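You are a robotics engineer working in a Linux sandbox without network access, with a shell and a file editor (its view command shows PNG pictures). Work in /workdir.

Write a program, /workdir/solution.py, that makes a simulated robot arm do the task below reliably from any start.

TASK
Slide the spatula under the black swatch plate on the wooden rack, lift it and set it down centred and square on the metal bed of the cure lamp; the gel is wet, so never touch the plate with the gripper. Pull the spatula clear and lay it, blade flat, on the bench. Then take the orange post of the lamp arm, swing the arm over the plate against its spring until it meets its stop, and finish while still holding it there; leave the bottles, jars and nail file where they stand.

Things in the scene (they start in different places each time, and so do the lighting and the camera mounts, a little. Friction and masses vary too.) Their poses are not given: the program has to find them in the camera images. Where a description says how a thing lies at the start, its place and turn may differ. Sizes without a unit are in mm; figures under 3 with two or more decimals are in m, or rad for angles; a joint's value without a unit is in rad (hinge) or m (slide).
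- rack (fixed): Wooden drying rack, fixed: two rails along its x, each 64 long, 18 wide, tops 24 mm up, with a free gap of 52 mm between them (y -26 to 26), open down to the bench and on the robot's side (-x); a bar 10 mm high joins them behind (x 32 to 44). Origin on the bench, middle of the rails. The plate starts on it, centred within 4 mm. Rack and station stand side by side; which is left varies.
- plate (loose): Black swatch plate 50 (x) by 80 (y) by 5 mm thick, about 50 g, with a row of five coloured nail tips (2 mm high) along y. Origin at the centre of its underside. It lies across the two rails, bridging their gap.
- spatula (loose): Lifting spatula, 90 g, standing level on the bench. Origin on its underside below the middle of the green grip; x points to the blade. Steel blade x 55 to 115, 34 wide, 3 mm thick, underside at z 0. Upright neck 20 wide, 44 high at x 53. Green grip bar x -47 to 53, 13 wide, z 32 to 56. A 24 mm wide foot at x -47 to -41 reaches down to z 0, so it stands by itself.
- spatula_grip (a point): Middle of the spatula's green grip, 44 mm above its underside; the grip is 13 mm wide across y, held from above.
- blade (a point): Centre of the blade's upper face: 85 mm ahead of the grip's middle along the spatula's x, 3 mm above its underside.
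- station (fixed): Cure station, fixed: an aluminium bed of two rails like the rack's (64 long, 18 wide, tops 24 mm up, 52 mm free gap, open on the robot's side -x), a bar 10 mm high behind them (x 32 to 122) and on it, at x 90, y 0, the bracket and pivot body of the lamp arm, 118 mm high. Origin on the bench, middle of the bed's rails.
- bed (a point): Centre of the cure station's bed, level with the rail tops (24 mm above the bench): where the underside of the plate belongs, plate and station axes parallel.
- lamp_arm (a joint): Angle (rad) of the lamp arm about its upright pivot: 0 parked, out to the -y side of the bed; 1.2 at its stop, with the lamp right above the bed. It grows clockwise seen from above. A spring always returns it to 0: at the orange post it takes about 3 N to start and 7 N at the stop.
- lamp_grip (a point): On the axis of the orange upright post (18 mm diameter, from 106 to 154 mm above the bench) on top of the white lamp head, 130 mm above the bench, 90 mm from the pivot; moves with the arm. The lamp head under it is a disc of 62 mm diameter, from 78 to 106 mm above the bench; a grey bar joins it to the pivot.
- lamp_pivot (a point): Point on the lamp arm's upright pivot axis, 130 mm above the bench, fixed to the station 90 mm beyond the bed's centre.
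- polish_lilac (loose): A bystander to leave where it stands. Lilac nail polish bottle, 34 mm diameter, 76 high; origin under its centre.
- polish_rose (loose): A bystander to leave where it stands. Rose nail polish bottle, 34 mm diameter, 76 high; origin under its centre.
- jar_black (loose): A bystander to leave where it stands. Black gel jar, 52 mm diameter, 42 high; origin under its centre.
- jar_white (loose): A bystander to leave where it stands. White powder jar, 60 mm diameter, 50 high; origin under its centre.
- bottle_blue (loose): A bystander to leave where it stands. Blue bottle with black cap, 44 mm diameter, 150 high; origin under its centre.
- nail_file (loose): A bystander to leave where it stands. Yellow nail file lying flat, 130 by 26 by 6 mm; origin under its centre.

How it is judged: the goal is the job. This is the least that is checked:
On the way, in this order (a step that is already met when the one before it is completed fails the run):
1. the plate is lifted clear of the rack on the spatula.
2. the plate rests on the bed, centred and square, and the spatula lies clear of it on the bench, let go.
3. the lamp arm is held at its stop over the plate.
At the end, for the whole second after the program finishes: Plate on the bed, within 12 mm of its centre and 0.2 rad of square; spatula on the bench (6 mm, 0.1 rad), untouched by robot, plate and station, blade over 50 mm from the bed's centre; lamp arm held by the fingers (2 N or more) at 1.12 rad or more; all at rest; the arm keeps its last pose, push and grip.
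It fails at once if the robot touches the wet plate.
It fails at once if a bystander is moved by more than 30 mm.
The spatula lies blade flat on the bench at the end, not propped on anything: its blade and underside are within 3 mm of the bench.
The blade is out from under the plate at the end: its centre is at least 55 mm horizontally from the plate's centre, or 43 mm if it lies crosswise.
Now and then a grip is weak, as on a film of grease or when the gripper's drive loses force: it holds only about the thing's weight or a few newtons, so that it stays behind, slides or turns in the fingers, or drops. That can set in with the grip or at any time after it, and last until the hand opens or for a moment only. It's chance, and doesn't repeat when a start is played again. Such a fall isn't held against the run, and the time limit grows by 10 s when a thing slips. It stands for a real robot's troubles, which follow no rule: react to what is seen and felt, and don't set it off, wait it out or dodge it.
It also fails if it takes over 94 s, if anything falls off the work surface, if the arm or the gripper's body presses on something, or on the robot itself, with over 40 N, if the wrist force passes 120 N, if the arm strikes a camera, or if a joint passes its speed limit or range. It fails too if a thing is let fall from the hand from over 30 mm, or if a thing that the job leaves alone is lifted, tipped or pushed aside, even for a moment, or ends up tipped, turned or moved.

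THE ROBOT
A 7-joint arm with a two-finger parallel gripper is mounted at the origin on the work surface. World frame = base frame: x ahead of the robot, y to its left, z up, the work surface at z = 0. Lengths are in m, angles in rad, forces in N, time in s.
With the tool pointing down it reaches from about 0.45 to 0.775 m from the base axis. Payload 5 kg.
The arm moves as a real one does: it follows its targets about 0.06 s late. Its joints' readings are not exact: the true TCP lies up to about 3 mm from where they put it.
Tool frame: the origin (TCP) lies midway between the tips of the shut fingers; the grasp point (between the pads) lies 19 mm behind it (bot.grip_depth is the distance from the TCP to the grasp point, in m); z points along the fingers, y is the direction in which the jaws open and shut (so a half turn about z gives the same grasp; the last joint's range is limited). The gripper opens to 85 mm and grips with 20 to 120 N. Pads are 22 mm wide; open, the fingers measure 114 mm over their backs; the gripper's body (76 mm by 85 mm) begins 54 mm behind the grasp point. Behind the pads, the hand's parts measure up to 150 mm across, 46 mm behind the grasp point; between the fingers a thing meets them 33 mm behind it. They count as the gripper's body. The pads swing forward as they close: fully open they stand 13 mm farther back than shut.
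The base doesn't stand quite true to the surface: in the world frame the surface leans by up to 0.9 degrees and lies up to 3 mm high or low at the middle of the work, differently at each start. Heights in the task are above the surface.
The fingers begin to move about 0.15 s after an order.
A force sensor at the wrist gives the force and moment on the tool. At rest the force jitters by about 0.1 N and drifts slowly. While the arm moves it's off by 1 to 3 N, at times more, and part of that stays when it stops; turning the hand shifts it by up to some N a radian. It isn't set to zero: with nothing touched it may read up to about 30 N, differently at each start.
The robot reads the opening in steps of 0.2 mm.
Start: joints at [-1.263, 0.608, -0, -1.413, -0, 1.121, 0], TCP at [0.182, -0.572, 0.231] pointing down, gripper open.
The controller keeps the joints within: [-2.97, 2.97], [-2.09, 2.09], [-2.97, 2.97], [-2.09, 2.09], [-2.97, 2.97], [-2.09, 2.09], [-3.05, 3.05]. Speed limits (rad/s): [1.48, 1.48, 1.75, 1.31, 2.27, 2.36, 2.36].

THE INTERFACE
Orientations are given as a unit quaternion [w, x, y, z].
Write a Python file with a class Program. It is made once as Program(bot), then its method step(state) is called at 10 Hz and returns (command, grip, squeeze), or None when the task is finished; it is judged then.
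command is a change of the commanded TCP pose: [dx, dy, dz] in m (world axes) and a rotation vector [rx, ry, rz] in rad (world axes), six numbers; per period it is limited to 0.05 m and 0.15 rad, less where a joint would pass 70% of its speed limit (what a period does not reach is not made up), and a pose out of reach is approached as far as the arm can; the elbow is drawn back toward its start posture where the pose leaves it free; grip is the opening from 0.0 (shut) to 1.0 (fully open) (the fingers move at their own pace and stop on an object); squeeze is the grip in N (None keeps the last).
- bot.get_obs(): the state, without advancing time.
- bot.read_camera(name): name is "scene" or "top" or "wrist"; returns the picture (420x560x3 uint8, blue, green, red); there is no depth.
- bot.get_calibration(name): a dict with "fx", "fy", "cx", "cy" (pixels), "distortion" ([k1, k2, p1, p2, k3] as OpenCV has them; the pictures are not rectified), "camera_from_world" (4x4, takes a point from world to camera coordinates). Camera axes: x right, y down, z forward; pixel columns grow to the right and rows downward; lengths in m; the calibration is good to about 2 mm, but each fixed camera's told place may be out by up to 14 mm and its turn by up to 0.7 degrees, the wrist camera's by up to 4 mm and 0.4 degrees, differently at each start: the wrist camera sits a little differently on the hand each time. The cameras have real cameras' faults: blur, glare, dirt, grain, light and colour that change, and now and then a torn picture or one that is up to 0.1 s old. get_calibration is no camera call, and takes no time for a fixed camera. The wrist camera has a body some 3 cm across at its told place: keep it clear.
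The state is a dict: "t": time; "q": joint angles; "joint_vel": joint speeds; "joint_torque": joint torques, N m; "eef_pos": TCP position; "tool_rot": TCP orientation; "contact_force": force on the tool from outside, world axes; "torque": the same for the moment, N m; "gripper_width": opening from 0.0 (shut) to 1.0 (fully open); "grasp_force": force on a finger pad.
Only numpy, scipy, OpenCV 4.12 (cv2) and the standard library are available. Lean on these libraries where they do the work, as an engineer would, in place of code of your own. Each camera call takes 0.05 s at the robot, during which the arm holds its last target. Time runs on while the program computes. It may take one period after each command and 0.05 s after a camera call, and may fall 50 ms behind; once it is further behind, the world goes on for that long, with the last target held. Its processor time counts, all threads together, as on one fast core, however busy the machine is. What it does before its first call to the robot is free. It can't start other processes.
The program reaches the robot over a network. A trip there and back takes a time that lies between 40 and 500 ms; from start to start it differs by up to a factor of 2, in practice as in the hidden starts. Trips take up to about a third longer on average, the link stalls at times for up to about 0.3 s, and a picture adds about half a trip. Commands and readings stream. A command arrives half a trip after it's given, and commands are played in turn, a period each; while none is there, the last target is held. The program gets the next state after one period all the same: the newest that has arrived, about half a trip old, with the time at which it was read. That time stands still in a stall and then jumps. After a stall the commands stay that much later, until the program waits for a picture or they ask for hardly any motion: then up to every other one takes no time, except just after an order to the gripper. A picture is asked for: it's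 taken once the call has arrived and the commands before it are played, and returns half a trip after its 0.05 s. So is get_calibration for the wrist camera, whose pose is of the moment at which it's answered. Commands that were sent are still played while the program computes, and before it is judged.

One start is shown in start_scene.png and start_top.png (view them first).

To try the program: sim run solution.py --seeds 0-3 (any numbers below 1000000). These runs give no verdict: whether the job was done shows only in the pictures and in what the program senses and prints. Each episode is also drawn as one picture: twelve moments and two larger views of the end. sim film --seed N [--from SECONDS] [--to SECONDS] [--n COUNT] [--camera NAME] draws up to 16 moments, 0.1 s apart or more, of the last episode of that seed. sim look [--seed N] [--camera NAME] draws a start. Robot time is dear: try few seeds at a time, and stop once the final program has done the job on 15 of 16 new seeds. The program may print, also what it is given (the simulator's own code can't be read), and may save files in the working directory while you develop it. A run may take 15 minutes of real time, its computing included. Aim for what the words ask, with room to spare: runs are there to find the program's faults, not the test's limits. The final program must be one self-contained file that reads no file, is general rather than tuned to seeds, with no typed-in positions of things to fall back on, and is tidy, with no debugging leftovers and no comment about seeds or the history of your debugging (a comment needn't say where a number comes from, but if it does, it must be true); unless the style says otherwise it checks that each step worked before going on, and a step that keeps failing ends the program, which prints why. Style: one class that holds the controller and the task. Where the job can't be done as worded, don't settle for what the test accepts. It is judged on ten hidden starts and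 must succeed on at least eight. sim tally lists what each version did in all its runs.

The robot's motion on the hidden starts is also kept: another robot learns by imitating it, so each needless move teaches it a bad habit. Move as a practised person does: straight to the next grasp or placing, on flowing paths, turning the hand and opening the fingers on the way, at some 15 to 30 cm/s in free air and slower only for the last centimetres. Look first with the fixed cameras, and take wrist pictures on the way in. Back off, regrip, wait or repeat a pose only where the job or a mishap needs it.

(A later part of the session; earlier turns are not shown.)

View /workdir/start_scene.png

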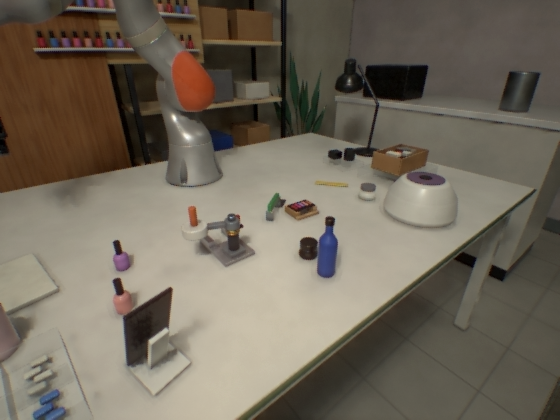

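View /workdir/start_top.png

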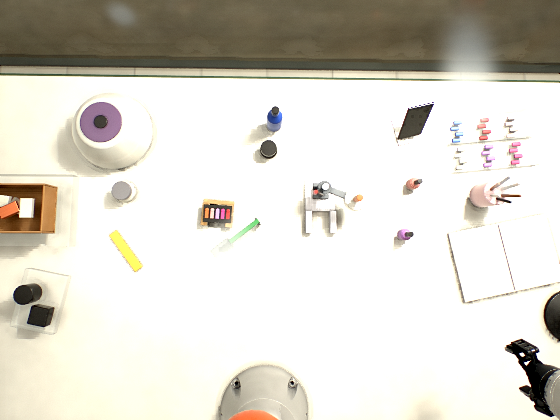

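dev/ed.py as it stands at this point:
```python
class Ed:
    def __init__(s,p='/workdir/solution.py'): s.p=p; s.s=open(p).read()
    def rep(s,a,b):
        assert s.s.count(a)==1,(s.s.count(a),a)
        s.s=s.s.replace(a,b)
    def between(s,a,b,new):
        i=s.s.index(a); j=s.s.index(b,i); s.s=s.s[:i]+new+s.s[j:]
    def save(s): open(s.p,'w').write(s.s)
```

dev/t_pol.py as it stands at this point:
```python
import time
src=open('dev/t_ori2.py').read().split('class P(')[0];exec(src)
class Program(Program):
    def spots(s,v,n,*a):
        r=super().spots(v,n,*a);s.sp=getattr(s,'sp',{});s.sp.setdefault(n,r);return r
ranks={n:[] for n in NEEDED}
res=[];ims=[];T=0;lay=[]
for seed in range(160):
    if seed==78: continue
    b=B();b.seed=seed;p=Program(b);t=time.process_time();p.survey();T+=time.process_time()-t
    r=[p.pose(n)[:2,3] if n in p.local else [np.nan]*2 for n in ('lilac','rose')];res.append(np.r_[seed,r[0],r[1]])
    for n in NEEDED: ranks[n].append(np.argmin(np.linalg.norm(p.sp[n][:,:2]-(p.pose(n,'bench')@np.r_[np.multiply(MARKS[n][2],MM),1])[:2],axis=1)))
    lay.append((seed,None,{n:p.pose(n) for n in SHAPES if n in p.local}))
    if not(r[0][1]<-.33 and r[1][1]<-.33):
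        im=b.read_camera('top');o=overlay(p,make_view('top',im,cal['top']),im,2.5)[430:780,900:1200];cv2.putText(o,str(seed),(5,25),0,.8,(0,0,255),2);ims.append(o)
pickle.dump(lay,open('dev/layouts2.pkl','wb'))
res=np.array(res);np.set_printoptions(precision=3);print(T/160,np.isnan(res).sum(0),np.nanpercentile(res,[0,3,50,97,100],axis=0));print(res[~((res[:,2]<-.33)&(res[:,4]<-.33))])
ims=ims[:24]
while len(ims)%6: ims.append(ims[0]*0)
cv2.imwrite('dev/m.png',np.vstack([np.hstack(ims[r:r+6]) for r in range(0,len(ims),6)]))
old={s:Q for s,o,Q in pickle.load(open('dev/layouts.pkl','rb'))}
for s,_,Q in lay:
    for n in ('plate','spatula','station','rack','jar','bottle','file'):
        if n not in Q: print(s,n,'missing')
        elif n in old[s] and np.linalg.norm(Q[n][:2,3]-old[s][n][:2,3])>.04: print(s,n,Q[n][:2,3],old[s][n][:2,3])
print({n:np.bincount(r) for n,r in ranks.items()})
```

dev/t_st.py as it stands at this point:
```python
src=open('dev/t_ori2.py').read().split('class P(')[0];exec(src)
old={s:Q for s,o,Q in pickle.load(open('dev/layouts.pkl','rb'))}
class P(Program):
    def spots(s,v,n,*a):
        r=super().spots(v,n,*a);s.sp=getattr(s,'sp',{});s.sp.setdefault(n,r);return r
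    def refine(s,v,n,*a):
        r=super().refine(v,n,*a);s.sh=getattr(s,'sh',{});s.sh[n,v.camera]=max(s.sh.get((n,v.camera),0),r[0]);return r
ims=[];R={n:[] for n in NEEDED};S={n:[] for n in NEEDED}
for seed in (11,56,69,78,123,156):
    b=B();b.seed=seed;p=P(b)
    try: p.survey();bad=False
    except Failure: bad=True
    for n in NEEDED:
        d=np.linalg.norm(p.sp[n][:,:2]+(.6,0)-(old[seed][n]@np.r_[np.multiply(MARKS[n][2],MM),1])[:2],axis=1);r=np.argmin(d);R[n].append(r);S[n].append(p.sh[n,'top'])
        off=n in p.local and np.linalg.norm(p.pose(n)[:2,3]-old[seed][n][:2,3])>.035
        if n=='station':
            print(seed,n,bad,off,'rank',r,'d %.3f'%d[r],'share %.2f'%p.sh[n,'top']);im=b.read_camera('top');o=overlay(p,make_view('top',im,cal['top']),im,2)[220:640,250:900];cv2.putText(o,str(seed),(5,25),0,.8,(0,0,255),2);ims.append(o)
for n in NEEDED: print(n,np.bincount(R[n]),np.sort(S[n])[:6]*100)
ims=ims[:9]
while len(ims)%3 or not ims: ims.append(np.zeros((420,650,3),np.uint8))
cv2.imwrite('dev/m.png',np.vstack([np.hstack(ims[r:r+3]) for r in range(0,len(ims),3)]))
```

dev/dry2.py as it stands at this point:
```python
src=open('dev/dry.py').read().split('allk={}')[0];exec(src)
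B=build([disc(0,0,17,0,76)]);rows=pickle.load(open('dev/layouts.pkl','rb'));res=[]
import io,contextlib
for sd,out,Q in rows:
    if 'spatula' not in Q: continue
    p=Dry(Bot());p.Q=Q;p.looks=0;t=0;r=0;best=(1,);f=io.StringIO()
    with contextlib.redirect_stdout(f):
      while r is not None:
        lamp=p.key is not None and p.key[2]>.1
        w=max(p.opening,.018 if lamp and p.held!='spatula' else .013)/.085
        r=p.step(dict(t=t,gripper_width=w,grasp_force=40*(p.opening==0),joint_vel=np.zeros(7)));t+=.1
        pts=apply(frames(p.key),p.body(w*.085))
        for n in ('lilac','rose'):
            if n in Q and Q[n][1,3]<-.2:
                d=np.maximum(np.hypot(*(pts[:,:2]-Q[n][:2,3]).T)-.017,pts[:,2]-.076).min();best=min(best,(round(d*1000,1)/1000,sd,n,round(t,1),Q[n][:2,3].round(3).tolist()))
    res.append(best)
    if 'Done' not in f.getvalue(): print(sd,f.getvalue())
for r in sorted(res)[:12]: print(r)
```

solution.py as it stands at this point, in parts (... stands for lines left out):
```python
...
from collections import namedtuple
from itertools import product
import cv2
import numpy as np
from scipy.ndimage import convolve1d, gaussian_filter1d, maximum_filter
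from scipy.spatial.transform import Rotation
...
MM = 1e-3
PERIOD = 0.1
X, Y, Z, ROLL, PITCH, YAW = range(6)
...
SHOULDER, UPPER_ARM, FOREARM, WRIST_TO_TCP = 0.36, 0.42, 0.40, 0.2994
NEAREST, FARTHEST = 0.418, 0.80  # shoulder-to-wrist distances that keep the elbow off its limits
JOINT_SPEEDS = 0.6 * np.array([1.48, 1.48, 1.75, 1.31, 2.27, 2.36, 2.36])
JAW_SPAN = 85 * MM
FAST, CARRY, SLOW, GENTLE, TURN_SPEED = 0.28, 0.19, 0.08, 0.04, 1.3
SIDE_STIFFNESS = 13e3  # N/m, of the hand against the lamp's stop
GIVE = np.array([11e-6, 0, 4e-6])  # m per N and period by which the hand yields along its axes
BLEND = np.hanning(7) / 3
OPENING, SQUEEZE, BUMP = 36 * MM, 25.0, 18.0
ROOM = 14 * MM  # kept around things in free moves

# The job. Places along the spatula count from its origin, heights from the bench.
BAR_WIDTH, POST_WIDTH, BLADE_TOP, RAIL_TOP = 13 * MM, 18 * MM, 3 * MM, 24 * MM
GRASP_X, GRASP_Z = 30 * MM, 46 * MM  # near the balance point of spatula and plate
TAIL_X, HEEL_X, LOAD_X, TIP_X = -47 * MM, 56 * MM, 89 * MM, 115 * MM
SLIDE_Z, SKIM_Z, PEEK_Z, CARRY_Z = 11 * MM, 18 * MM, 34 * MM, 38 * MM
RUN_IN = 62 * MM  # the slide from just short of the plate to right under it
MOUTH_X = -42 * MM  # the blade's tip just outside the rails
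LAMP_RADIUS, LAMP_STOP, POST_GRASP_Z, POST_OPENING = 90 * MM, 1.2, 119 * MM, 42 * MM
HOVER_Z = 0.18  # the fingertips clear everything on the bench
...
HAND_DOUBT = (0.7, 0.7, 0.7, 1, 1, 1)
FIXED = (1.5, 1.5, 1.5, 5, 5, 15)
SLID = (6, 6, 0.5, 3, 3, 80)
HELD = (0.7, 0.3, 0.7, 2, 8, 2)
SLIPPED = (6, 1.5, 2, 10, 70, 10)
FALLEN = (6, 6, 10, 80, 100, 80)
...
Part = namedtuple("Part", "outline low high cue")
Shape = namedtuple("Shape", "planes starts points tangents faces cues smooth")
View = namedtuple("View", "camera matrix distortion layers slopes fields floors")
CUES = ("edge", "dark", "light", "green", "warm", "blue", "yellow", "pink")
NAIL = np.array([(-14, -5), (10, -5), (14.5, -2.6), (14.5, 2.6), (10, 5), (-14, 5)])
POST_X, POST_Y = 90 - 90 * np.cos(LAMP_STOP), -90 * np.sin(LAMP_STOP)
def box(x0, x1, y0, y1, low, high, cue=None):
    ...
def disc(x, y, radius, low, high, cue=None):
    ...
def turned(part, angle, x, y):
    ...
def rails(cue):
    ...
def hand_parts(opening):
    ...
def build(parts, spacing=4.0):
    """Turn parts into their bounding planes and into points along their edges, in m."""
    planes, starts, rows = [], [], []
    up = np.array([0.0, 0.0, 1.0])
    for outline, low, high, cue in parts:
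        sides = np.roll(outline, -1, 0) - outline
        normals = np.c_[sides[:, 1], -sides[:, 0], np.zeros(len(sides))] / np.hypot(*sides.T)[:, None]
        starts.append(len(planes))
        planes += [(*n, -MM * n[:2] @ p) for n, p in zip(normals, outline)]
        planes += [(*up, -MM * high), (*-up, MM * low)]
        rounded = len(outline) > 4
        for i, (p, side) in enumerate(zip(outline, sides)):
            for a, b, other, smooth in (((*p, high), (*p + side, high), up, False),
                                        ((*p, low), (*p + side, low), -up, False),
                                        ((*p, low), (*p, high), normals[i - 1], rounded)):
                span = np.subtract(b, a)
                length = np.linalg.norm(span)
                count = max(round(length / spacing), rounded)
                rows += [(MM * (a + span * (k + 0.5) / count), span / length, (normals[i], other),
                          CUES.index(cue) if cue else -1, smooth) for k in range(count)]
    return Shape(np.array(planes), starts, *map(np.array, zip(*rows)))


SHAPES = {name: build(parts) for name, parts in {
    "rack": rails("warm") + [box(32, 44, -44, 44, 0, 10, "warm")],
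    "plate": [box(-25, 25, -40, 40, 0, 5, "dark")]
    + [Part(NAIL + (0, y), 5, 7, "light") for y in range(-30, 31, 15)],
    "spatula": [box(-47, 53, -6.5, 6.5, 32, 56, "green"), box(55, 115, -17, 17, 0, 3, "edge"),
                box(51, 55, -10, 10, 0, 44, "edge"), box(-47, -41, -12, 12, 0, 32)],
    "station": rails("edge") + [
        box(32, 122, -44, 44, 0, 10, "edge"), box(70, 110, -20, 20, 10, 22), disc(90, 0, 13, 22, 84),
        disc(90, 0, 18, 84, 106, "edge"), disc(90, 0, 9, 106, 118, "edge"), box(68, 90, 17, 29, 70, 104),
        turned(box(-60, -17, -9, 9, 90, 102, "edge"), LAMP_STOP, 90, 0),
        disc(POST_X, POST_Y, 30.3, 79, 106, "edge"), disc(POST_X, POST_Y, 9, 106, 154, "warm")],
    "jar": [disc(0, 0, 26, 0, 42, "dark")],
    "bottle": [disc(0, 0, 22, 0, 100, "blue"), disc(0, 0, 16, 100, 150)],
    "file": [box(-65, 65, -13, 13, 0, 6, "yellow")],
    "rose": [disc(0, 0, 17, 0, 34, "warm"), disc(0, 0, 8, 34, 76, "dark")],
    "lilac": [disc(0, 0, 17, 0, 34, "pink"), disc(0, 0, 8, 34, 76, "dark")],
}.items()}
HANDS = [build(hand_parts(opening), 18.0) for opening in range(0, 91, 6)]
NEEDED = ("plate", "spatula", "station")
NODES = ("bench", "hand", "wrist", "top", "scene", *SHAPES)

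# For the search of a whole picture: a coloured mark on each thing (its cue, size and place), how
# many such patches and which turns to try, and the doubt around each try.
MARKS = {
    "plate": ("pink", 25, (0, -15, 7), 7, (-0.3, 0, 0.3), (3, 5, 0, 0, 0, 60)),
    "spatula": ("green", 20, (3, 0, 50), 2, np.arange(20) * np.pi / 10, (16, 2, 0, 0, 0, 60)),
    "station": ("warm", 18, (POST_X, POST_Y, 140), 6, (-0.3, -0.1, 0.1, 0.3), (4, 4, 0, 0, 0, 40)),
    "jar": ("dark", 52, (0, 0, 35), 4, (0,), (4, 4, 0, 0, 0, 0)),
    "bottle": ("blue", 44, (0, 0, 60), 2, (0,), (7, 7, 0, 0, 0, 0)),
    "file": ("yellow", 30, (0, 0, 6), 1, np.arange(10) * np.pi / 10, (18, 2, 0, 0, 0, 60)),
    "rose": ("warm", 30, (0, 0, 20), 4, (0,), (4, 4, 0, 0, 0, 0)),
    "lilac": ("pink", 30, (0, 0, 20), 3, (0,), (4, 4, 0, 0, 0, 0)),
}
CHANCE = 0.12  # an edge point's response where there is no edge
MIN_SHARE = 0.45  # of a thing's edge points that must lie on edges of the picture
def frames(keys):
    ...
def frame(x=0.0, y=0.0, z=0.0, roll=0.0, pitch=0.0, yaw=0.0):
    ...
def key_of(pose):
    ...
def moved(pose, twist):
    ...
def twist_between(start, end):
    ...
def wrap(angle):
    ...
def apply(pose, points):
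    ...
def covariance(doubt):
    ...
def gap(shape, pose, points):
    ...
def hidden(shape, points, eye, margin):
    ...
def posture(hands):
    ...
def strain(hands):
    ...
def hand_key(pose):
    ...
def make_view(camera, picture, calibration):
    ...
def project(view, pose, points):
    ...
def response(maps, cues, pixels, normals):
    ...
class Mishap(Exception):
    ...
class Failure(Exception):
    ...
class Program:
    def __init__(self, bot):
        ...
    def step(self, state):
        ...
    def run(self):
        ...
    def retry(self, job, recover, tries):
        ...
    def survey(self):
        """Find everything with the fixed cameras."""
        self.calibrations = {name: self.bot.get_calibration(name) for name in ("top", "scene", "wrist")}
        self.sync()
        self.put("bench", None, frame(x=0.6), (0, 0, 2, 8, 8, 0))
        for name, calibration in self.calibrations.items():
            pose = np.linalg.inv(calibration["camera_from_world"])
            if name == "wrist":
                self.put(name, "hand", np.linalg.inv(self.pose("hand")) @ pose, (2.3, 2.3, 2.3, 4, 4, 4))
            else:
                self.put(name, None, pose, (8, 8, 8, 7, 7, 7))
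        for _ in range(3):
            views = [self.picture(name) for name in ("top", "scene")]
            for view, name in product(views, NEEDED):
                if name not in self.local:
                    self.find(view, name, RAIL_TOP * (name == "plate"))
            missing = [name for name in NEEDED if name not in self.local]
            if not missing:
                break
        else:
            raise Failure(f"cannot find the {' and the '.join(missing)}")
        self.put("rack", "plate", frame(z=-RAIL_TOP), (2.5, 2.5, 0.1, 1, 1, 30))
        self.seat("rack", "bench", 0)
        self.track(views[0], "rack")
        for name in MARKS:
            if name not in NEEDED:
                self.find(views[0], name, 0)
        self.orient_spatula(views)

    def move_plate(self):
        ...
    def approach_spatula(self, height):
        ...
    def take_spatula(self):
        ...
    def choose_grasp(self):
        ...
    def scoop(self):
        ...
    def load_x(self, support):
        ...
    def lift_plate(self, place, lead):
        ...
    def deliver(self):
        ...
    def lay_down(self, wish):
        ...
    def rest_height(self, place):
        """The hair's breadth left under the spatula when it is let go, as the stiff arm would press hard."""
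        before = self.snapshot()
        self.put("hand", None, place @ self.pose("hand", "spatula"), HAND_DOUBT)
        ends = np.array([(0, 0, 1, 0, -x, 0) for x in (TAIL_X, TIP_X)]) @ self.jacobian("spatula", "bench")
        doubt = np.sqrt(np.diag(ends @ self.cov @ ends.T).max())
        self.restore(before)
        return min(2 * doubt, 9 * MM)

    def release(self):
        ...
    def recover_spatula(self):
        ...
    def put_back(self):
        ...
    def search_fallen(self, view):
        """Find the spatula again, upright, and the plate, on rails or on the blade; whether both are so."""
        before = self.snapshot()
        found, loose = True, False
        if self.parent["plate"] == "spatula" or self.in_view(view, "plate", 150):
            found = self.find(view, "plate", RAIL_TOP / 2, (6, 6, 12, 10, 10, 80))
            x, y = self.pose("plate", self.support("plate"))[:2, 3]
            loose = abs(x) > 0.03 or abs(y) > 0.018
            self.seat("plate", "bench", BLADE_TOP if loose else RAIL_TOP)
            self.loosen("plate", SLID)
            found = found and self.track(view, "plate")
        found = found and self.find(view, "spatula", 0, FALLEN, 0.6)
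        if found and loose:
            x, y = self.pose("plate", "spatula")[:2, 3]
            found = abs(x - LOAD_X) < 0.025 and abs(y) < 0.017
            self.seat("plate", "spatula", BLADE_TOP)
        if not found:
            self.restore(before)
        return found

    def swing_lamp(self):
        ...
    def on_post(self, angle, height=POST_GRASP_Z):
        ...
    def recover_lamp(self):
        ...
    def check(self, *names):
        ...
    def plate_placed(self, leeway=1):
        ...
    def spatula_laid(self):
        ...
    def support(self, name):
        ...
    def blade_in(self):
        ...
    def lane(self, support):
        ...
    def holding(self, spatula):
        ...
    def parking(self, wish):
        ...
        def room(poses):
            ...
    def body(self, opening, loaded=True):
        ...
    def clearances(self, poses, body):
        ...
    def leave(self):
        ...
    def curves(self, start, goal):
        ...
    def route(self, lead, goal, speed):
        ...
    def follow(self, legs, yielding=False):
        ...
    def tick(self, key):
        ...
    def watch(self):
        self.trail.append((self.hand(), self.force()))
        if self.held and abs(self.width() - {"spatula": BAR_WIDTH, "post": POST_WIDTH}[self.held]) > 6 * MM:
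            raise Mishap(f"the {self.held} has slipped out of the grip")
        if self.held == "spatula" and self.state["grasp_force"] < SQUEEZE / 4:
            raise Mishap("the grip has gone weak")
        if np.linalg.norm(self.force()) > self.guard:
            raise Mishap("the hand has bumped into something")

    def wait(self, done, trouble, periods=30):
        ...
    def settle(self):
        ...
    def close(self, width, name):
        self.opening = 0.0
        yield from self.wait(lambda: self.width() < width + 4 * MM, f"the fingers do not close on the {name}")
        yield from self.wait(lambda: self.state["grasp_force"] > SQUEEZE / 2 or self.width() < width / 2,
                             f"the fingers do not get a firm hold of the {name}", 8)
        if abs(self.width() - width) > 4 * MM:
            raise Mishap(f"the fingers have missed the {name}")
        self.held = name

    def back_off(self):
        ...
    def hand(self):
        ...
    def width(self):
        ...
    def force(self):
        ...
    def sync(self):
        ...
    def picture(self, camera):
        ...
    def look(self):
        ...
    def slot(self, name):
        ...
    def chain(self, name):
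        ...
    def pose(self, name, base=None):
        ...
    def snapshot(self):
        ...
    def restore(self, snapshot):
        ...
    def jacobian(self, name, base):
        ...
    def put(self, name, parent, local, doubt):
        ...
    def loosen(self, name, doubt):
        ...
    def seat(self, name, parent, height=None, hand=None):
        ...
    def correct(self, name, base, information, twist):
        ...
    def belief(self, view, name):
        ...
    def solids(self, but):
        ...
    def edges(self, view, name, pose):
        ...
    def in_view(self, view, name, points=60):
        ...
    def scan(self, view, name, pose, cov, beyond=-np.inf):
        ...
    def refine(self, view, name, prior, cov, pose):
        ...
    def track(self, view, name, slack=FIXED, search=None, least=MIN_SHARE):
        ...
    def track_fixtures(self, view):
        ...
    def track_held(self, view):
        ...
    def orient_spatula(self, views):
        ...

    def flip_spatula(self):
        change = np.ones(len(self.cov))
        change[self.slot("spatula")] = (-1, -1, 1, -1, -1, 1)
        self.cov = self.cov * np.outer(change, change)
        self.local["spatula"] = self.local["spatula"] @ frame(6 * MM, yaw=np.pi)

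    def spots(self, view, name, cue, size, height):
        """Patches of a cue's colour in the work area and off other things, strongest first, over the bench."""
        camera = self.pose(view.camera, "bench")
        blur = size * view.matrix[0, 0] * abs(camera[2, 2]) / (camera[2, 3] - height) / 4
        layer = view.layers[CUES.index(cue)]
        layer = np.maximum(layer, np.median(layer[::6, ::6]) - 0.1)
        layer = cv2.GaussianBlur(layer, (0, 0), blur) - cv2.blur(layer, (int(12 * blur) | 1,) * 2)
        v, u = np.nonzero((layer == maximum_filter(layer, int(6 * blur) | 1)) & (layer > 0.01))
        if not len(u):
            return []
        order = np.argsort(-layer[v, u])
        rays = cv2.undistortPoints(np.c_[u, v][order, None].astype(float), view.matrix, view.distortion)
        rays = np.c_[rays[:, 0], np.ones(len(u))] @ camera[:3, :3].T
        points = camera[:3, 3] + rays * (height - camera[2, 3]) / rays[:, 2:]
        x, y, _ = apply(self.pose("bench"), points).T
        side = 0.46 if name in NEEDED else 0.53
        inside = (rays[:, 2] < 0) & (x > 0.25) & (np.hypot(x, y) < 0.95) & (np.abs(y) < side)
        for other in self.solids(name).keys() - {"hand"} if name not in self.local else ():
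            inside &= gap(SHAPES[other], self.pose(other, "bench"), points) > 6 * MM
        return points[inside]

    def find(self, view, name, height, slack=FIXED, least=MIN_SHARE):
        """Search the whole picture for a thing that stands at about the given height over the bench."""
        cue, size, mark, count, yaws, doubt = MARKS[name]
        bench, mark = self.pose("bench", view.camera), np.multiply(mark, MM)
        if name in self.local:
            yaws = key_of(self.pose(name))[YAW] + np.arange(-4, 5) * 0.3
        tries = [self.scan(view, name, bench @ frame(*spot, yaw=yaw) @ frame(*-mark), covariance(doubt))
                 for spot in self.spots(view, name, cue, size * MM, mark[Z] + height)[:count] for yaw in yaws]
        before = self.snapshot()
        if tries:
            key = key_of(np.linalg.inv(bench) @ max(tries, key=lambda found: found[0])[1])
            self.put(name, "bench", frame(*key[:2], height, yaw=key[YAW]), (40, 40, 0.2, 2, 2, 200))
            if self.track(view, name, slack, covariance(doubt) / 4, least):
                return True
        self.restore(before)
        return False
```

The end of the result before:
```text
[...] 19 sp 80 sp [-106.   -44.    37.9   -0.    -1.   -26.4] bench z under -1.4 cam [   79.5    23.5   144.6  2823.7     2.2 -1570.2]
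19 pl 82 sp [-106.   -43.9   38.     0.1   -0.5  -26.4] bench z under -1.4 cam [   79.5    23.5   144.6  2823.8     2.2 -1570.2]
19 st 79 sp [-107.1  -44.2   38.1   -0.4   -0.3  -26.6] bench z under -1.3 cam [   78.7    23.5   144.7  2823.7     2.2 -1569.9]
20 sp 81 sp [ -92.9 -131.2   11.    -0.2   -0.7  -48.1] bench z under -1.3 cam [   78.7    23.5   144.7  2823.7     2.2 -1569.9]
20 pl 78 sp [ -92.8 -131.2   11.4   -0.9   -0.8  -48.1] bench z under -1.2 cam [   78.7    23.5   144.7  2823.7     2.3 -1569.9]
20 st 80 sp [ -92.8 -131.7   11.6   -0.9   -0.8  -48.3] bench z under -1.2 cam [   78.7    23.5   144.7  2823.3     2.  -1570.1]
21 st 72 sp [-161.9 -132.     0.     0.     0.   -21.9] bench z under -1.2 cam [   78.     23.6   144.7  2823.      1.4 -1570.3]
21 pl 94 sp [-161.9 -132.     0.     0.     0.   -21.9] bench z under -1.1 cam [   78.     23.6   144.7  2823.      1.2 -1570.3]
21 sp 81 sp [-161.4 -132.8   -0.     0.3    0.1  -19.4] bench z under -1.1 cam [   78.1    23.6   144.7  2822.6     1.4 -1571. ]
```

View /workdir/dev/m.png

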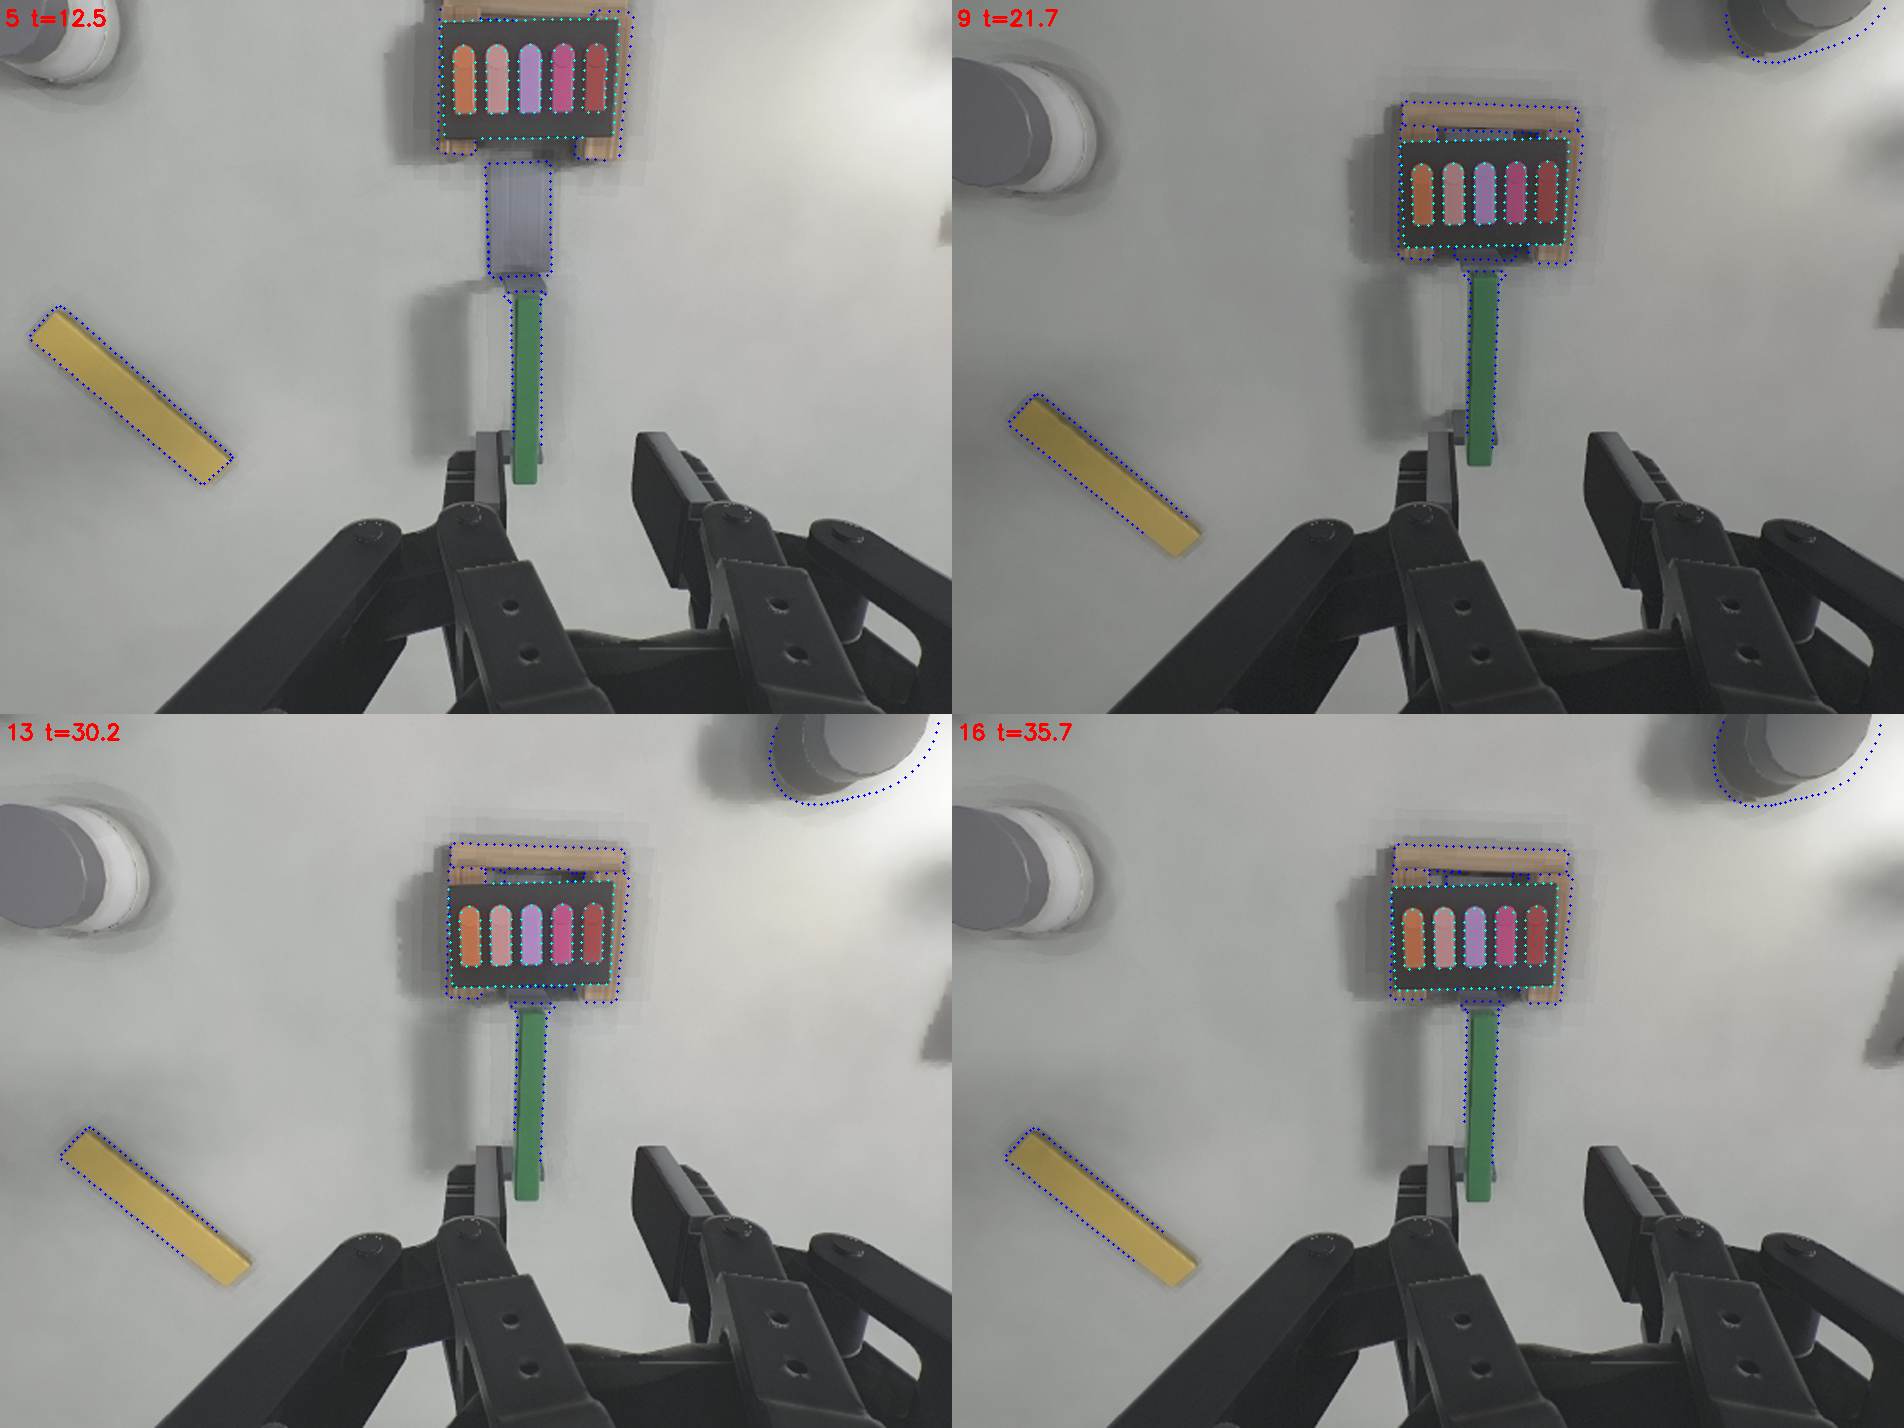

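```bash
cd /workdir; python3 - <<'E'
import sys; sys.path.insert(0,'dev')
from ed import Ed
e=Ed()
e.rep('''        found = found and self.find(view, "spatula", 0, FALLEN, 0.6)
''','''        found = found and self.find(view, "spatula", 0, FALLEN, 0.55)
        if found and (np.abs(key_of(self.pose("spatula", "bench"))[ROLL:YAW]) < (0.2, 0.12)).all():
            self.seat("spatula", "bench", 0)  # too little tilt for it to be propped on anything
            self.loosen("spatula", SLID)
            found = self.track(view, "spatula")
''')
e.rep('self.state["grasp_force"] < SQUEEZE / 4','self.state["grasp_force"] < FIRM')
e.rep('self.state["grasp_force"] > SQUEEZE / 2','self.state["grasp_force"] >= FIRM')
e.rep("OPENING, SQUEEZE, BUMP = 36 * MM, 25.0, 18.0","OPENING = 36 * MM\nSQUEEZE, FIRM, BUMP = 25.0, 17.5, 18.0  # N: the grip ordered, the least that is sound, a collision")
e.rep('''    "jar": [disc(0, 0, 26, 0, 42, "dark")],
''','''    "jar": [disc(0, 0, 26, 0, 42, "dark")],
    "powder": [disc(0, 0, 30, 0, 38), disc(0, 0, 30, 38, 50, "dark")],
''')
e.rep('''    "jar": ("dark", 52, (0, 0, 35), 4, (0,), (4, 4, 0, 0, 0, 0)),
''','''    "jar": ("dark", 52, (0, 0, 35), 3, (0,), (4, 4, 0, 0, 0, 0)),
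    "powder": ("dark", 60, (0, 0, 45), 4, (0,), (4, 4, 0, 0, 0, 0)),
''')
e.rep('(0, 0, 60), 2,','(0, 0, 60), 1,')
e.save()
s=open('dev/t_pol.py').read()
s=s[:s.index("old={")]+'''
for s,_,Q in lay:
    P=lambda n:Q[n][:2,3] if n in Q else np.array([np.nan]*2)
    J=[P('jar'),P('powder')]
    if not any(abs(j[1])<.13 and .6<j[0]<.82 for j in J): print(s,'black jar?',J)
    if not any(j[1]>.33 and .45<j[0]<.68 for j in J): print(s,'  white jar?',J)
    if not abs(P('bottle')[1])<.13: print(s,'bottle?',P('bottle'))
'''
s=s.replace("print(res[~((res[:,2]<-.33)&(res[:,4]<-.33))])","")
open('dev/t_pol.py','w').write(s)
E
OMP_NUM_THREADS=1 python3 dev/t_pol.py | cut -c1-200
```

```text
0.5186433513187501 [ 0 22 22 14 14] [[  0.      0.423  -0.511   0.462  -0.525]
 [  4.74    0.435  -0.492   0.532  -0.521]
 [ 80.      0.491  -0.447   0.607  -0.465]
 [154.26    0.545  -0.396   0.657  -0.405]
 [159.      0.568  -0.384   0.691  -0.396]]
0   white jar? [array([ 0.718, -0.008]), array([nan, nan])]
3   white jar? [array([0.731, 0.013]), array([ 0.595, -0.488])]
5   white jar? [array([0.696, 0.015]), array([ 0.515, -0.254])]
6   white jar? [array([0.725, 0.039]), array([ 0.431, -0.396])]
8   white jar? [array([0.701, 0.029]), array([ 0.463, -0.396])]
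10   white jar? [array([ 0.715, -0.023]), array([nan, nan])]
11   white jar? [array([ 0.683, -0.046]), array([ 0.639, -0.455])]
13   white jar? [array([ 0.696, -0.006]), array([ 0.488, -0.165])]
17   white jar? [array([0.693, 0.014]), array([nan, nan])]
20   white jar? [array([ 0.702, -0.014]), array([nan, nan])]
21   white jar? [array([0.735, 0.029]), array([nan, nan])]
22   white jar? [array([ 0.712, -0.043]), array([nan, nan])]
26   white jar? [array([ 0.722, -0.004]), array([ 0.87 , -0.081])]
32   white jar? [array([0.709, 0.029]), array([ 0.564, -0.151])]
36 black jar? [array([nan, nan]), array([nan, nan])]
36   white jar? [array([nan, nan]), array([nan, nan])]
37   white jar? [array([ 0.731, -0.012]), array([nan, nan])]
39 black jar? [array([0.584, 0.393]), array([ 0.563, -0.094])]
40   white jar? [array([ 0.695, -0.051]), array([ 0.548, -0.231])]
41   white jar? [array([0.69 , 0.023]), array([ 0.474, -0.462])]
42   white jar? [array([0.716, 0.019]), array([ 0.447, -0.388])]
44   white jar? [array([0.707, 0.009]), array([ 0.582, -0.051])]
47   white jar? [array([ 0.713, -0.011]), array([ 0.521, -0.426])]
48   white jar? [array([ 0.747, -0.062]), array([ 0.546, -0.407])]
49   white jar? [array([0.693, 0.045]), array([ 0.49 , -0.425])]
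51   white jar? [array([ 0.689, -0.018]), array([nan, nan])]
55   white jar? [array([0.7  , 0.005]), array([nan, nan])]
57   white jar? [array([ 0.71 , -0.014]), array([ 0.629, -0.432])]
60   white jar? [array([0.735, 0.001]), array([0.666, 0.224])]
61   white jar? [array([0.728, 0.003]), array([nan, nan])]
63   white jar? [array([ 0.736, -0.032]), array([0.653, 0.134])]
64   white jar? [array([0.709, 0.029]), array([nan, nan])]
65   white jar? [array([ 0.719, -0.036]), array([ 0.559, -0.095])]
67   white jar? [array([0.677, 0.006]), array([nan, nan])]
69   white jar? [array([0.718, 0.009]), array([nan, nan])]
71   white jar? [array([ 0.671, -0.028]), array([ 0.542, -0.503])]
72   white jar? [array([ 0.684, -0.084]), array([ 0.46 , -0.416])]
77   white jar? [array([ 0.7  , -0.063]), array([nan, nan])]
79   white jar? [array([ 0.683, -0.071]), array([nan, nan])]
80   white jar? [array([ 0.684, -0.046]), array([ 0.502, -0.473])]
85   white jar? [array([0.721, 0.006]), array([nan, nan])]
86   white jar? [array([0.647, 0.029]), array([ 0.795, -0.451])]
89   white jar? [array([ 0.664, -0.013]), array([ 0.547, -0.045])]
91   white jar? [array([ 0.745, -0.023]), array([0.276, 0.503])]
92   white jar? [array([ 0.694, -0.002]), array([0.58 , 0.017])]
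94   white jar? [array([ 0.715, -0.01 ]), array([ 0.801, -0.446])]
95   white jar? [array([0.695, 0.015]), array([ 0.493, -0.397])]
96   white jar? [array([ 0.716, -0.034]), array([0.461, 0.089])]
97   white jar? [array([ 0.69 , -0.035]), array([0.633, 0.146])]
99   white jar? [array([0.711, 0.004]), array([nan, nan])]
104   white jar? [array([0.708, 0.011]), array([0.555, 0.231])]
105   white jar? [array([ 0.697, -0.002]), array([ 0.503, -0.483])]
106   white jar? [array([ 0.697, -0.056]), array([ 0.587, -0.225])]
110 black jar? [array([ 0.674, -0.166]), array([0.529, 0.418])]
115   white jar? [array([ 0.564, -0.437]), array([ 0.73 , -0.031])]
116   white jar? [array([ 0.705, -0.008]), array([0.505, 0.127])]
121   white jar? [array([0.686, 0.01 ]), array([nan, nan])]
122   white jar? [array([0.732, 0.006]), array([ 0.507, -0.466])]
123   white jar? [array([0.699, 0.003]), array([nan, nan])]
125   white jar? [array([0.764, 0.013]), array([0.599, 0.081])]
126   white jar? [array([ 0.737, -0.048]), array([ 0.493, -0.426])]
127 black jar? [array([nan, nan]), array([0.565, 0.399])]
130   white jar? [array([ 0.667, -0.017]), array([ 0.478, -0.247])]
132   white jar? [array([ 0.714, -0.023]), array([0.793, 0.007])]
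132 bottle? [nan nan]
133   white jar? [array([ 0.7  , -0.056]), array([0.494, 0.118])]
135   white jar? [array([0.695, 0.033]), array([ 0.564, -0.022])]
137   white jar? [array([ 0.694, -0.026]), array([ 0.472, -0.431])]
138   white jar? [array([0.717, 0.015]), array([nan, nan])]
139   white jar? [array([0.724, 0.103]), array([ 0.464, -0.471])]
140   white jar? [array([0.674, 0.043]), array([nan, nan])]
140 bottle? [nan nan]
141   white jar? [array([ 0.703, -0.059]), array([0.257, 0.514])]
151   white jar? [array([ 0.721, -0.062]), array([ 0.548, -0.316])]
157   white jar? [array([ 0.707, -0.019]), array([ 0.802, -0.434])]
158   white jar? [array([0.699, 0.018]), array([ 0.566, -0.187])]
```

```bash
cd /workdir; cp dev/layouts2.pkl dev/layouts_powder.pkl; python3 - <<'E'
import sys; sys.path.insert(0,'dev')
from ed import Ed
e=Ed()
e.rep('''    "powder": [disc(0, 0, 30, 0, 38), disc(0, 0, 30, 38, 50, "dark")],
''','')
e.rep('''    "powder": ("dark", 60, (0, 0, 45), 4, (0,), (4, 4, 0, 0, 0, 0)),
''','')
e.rep('''        side = 0.46 if name in NEEDED else 0.53
''','''        side = 0.53 if name in ("rose", "lilac") else 0.46
''')
e.save()
E
cat > dev/t_jar.py <<'E'
src=open('dev/t_ori2.py').read().split('class P(')[0];exec(src)
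import solution
class P(Program):
    def refine(s,*a):
        r=super().refine(*a);s.sh=max(getattr(s,'sh',0),r[0]);return r
    def find(s,v,n,*a):
        if n!='jar': return super().find(v,n,*a)
        s.out=[]
        for c in (1,2,3,4):
            b=s.snapshot();m=list(MARKS['jar']);m[3]=c;MARKS['jar']=tuple(m);s.sh=0;ok=super().find(v,n,*a);xy=s.pose(n)[:2,3] if ok else np.array([np.nan]*2);s.out.append((bool(abs(xy[1])<.18 and .6<xy[0]<.82),round(float(s.sh),2),xy.round(2).tolist()));s.restore(b)
        raise Failure('x')
R=[]
for seed in range(160):
    b=B();b.seed=seed;p=P(b)
    try: p.survey()
    except Failure: pass
    if hasattr(p,'out'):
        R.append([o[0] for o in p.out]+[p.out[2][1]])
        if not all(R[-1]): print(seed,[(o[1],'OK' if o[0] else o[2]) for o in p.out])
R=np.array(R);print(R.sum(0),np.sort(R[R[:,2]>0,4])[:8]*100)
E
OMP_NUM_THREADS=1 python3 dev/t_jar.py
```

```text
19 [(1.0, 'OK'), (1.0, 'OK'), (1.0, 'OK'), (0.74, [0.57, 0.4])]
21 [(0.35, [nan, nan]), (0.98, 'OK'), (0.98, 'OK'), (0.98, 'OK')]
23 [(0.31, [nan, nan]), (0.85, 'OK'), (0.85, 'OK'), (0.85, 'OK')]
34 [(0.26, [nan, nan]), (1.0, 'OK'), (1.0, 'OK'), (1.0, 'OK')]
36 [(0.26, [nan, nan]), (0.26, [nan, nan]), (1.0, 'OK'), (1.0, 'OK')]
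39 [(0.47, [0.58, 0.39]), (0.47, [0.58, 0.39]), (1.0, [0.57, -0.1]), (1.0, [0.57, -0.1])]
41 [(0.37, [nan, nan]), (1.0, 'OK'), (1.0, 'OK'), (1.0, 'OK')]
50 [(0.96, 'OK'), (0.82, [0.58, 0.39]), (0.82, [0.58, 0.39]), (0.82, [0.58, 0.39])]
52 [(1.0, 'OK'), (1.0, 'OK'), (1.0, 'OK'), (0.74, [0.59, 0.4])]
68 [(1.0, 'OK'), (0.81, [0.52, 0.37]), (0.81, [0.52, 0.37]), (0.81, [0.52, 0.37])]
70 [(1.0, 'OK'), (1.0, 'OK'), (0.74, [0.55, 0.39]), (0.74, [0.55, 0.39])]
74 [(0.31, [nan, nan]), (1.0, 'OK'), (1.0, 'OK'), (1.0, 'OK')]
75 [(0.28, [nan, nan]), (0.98, 'OK'), (0.98, 'OK'), (0.98, 'OK')]
82 [(0.69, [0.61, 0.41]), (0.98, 'OK'), (0.98, 'OK'), (0.98, 'OK')]
89 [(1.0, 'OK'), (1.0, 'OK'), (0.6, [0.51, 0.39]), (0.6, [0.51, 0.39])]
93 [(0.31, [nan, nan]), (0.92, 'OK'), (0.92, 'OK'), (0.92, 'OK')]
98 [(1.0, 'OK'), (1.0, 'OK'), (0.68, [0.55, 0.46]), (0.68, [0.55, 0.46])]
101 [(0.96, 'OK'), (0.96, 'OK'), (0.85, [0.62, 0.36]), (0.85, [0.62, 0.36])]
108 [(0.32, [nan, nan]), (0.78, [0.55, 0.4]), (0.78, [0.55, 0.4]), (1.0, 'OK')]
110 [(0.29, [nan, nan]), (0.29, [nan, nan]), (1.0, 'OK'), (1.0, 'OK')]
112 [(0.0, [nan, nan]), (1.0, 'OK'), (1.0, 'OK'), (1.0, 'OK')]
115 [(0.52, [0.5, 0.34]), (0.56, [0.56, -0.44]), (0.92, 'OK'), (0.92, 'OK')]
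121 [(0.31, [nan, nan]), (1.0, 'OK'), (1.0, 'OK'), (1.0, 'OK')]
122 [(0.0, [nan, nan]), (0.98, 'OK'), (0.98, 'OK'), (0.98, 'OK')]
124 [(1.0, 'OK'), (1.0, 'OK'), (1.0, 'OK'), (0.77, [0.57, 0.36])]
126 [(0.24, [nan, nan]), (1.0, 'OK'), (1.0, 'OK'), (1.0, 'OK')]
127 [(0.28, [nan, nan]), (0.28, [nan, nan]), (0.28, [nan, nan]), (1.0, 'OK')]
137 [(0.24, [nan, nan]), (1.0, 'OK'), (1.0, 'OK'), (1.0, 'OK')]
146 [(0.31, [nan, nan]), (1.0, 'OK'), (1.0, 'OK'), (1.0, 'OK')]
148 [(0.28, [nan, nan]), (1.0, 'OK'), (1.0, 'OK'), (1.0, 'OK')]
151 [(0.44, [nan, nan]), (0.9, 'OK'), (0.9, 'OK'), (0.9, 'OK')]
153 [(0.49, [0.8, -0.45]), (0.49, [0.8, -0.45]), (1.0, 'OK'), (0.74, [0.55, 0.41])]
154 [(1.0, 'OK'), (1.0, 'OK'), (0.74, [0.52, 0.44]), (0.74, [0.52, 0.44])]
155 [(0.34, [nan, nan]), (1.0, 'OK'), (1.0, 'OK'), (1.0, 'OK')]
[135.  150.  149.  147.  154.7] [85. 88. 90. 90. 92. 92. 92. 92.]
```

```bash
cd /workdir; python3 - <<'E'
import sys; sys.path.insert(0,'dev')
from ed import Ed
e=Ed()
e.between('# For the search of a whole','CHANCE =','''# For the search of a whole picture: a coloured mark on each thing (its cue, size and place), how far
# to either side to look for it, how many such patches and which turns to try, and each try's doubt.
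Mark = namedtuple("Mark", "cue size place side count yaws doubt")
MARKS = {
    "plate": Mark("pink", 25, (0, -15, 7), 460, 7, (-0.3, 0, 0.3), (3, 5, 0, 0, 0, 60)),
    "spatula": Mark("green", 20, (3, 0, 50), 460, 2, np.arange(20) * np.pi / 10, (16, 2, 0, 0, 0, 60)),
    "station": Mark("warm", 18, (POST_X, POST_Y, 140), 460, 4, (-0.3, -0.1, 0.1, 0.3), (4, 4, 0, 0, 0, 40)),
    "jar": Mark("dark", 52, (0, 0, 35), 330, 4, (0,), (4, 4, 0, 0, 0, 0)),
    "bottle": Mark("blue", 44, (0, 0, 60), 330, 2, (0,), (7, 7, 0, 0, 0, 0)),
    "file": Mark("yellow", 30, (0, 0, 6), 480, 1, np.arange(10) * np.pi / 10, (18, 2, 0, 0, 0, 60)),
    "rose": Mark("warm", 30, (0, 0, 20), 530, 4, (0,), (4, 4, 0, 0, 0, 0)),
    "lilac": Mark("pink", 30, (0, 0, 20), 530, 3, (0,), (4, 4, 0, 0, 0, 0)),
}
''')
e.rep('''    def spots(self, view, name, cue, size, height):
        """Patches of a cue's colour in the work area and off other things, strongest first, over the bench."""
        camera = self.pose(view.camera, "bench")
        blur = size * view''','''    def spots(self, view, name, height):
        """Patches of a mark's colour in the work area and off other things, strongest first, over the bench."""
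        mark, camera = MARKS[name], self.pose(view.camera, "bench")
        blur = mark.size * MM * view''')
e.rep("layer = view.layers[CUES.index(cue)]","layer = view.layers[CUES.index(mark.cue)]")
e.rep('''        side = 0.53 if name in ("rose", "lilac") else 0.46
''','')
e.rep("(np.abs(y) < side)","(np.abs(y) < mark.side * MM)")
e.between('        cue, size, mark, count','        before = self.snapshot()\n        if tries','''        mark, bench = MARKS[name], self.pose("bench", view.camera)
        place, cov = np.multiply(mark.place, MM), covariance(mark.doubt)
        yaws = key_of(self.pose(name))[YAW] + np.arange(-4, 5) * 0.3 if name in self.local else mark.yaws
        tries = [self.scan(view, name, bench @ frame(*spot, yaw=yaw) @ frame(*-place), cov)
                 for spot in self.spots(view, name, place[Z] + height)[:mark.count] for yaw in yaws]
''')
e.rep("covariance(doubt) / 4, least","cov / 4, least")
e.rep("self.find(views[0], name, 0)","self.find(views[0], name, 0, FIXED, 0.58)")
e.save()
s=open('dev/t_pol.py').read()
s=s[:s.index("for s,_,Q in lay:")]+'''
for s,_,Q in lay:
    P=lambda n:Q[n][:2,3] if n in Q else np.array([np.nan]*2)
    j=P('jar')
    if not (abs(j[1])<.18 and .6<j[0]<.82): print(s,'black jar?',j)
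    if not abs(P('bottle')[1])<.13: print(s,'bottle?',P('bottle'))
    if not P('file')[1]>.3: print(s,'file?',P('file'))
'''
open('dev/t_pol.py','w').write(s)
s=open('dev/dry2.py').read().replace("layouts.pkl","layouts2.pkl").replace("res=[]","res=[];PW={s:Q['powder'] for s,o,Q in pickle.load(open('dev/layouts_powder.pkl','rb')) if 'powder' in Q and Q['powder'][1,3]>.33 and Q['powder'][0,3]>.45};res2=[]")
s=s.replace("best=(1,);","best=(1,);b2=(1,);").replace("        for n in ('lilac'","        if sd in PW: b2=min(b2,(round(float(np.maximum(np.hypot(*(pts[:,:2]-PW[sd][:2,3]).T)-.03,pts[:,2]-.05).min()),3),sd))\n        for n in ('lilac'").replace("    res.append(best)","    res.append(best);res2.append(b2)").replace("[:12]","[:5]")+"print(len(PW),sorted(res2)[:6])\n"
open('dev/dry2.py','w').write(s)
E
python3 -m pyflakes solution.py; awk 'length>120' solution.py; OMP_NUM_THREADS=1 python3 dev/t_pol.py | cut -c1-200;  OMP_NUM_THREADS=1 python3 dev/dry2.py
```

```text
0.4044998483125003 [ 0  3  3 13 13] [[  0.      0.42   -0.511   0.466  -0.524]
 [  4.74    0.433  -0.493   0.543  -0.521]
 [ 80.      0.492  -0.445   0.608  -0.465]
 [154.26    0.548  -0.396   0.657  -0.405]
 [159.      0.581  -0.384   0.691  -0.396]]
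39 black jar? [ 0.567 -0.098]
140 bottle? [nan nan]
(np.float64(0.024300000000000002), 135, 'lilac', 13.3, [0.491, -0.416])
(np.float64(0.0249), 93, 'lilac', 6.7, [0.438, -0.384])
(np.float64(0.031100000000000003), 108, 'lilac', 13.5, [0.481, -0.435])
(np.float64(0.0402), 153, 'lilac', 13.1, [0.47, -0.387])
(np.float64(0.044899999999999995), 139, 'rose', 19.1, [0.548, -0.406])
82 [(0.042, 45), (0.045, 33), (0.046, 100), (0.051, 84), (0.068, 58), (0.076, 28)]
```

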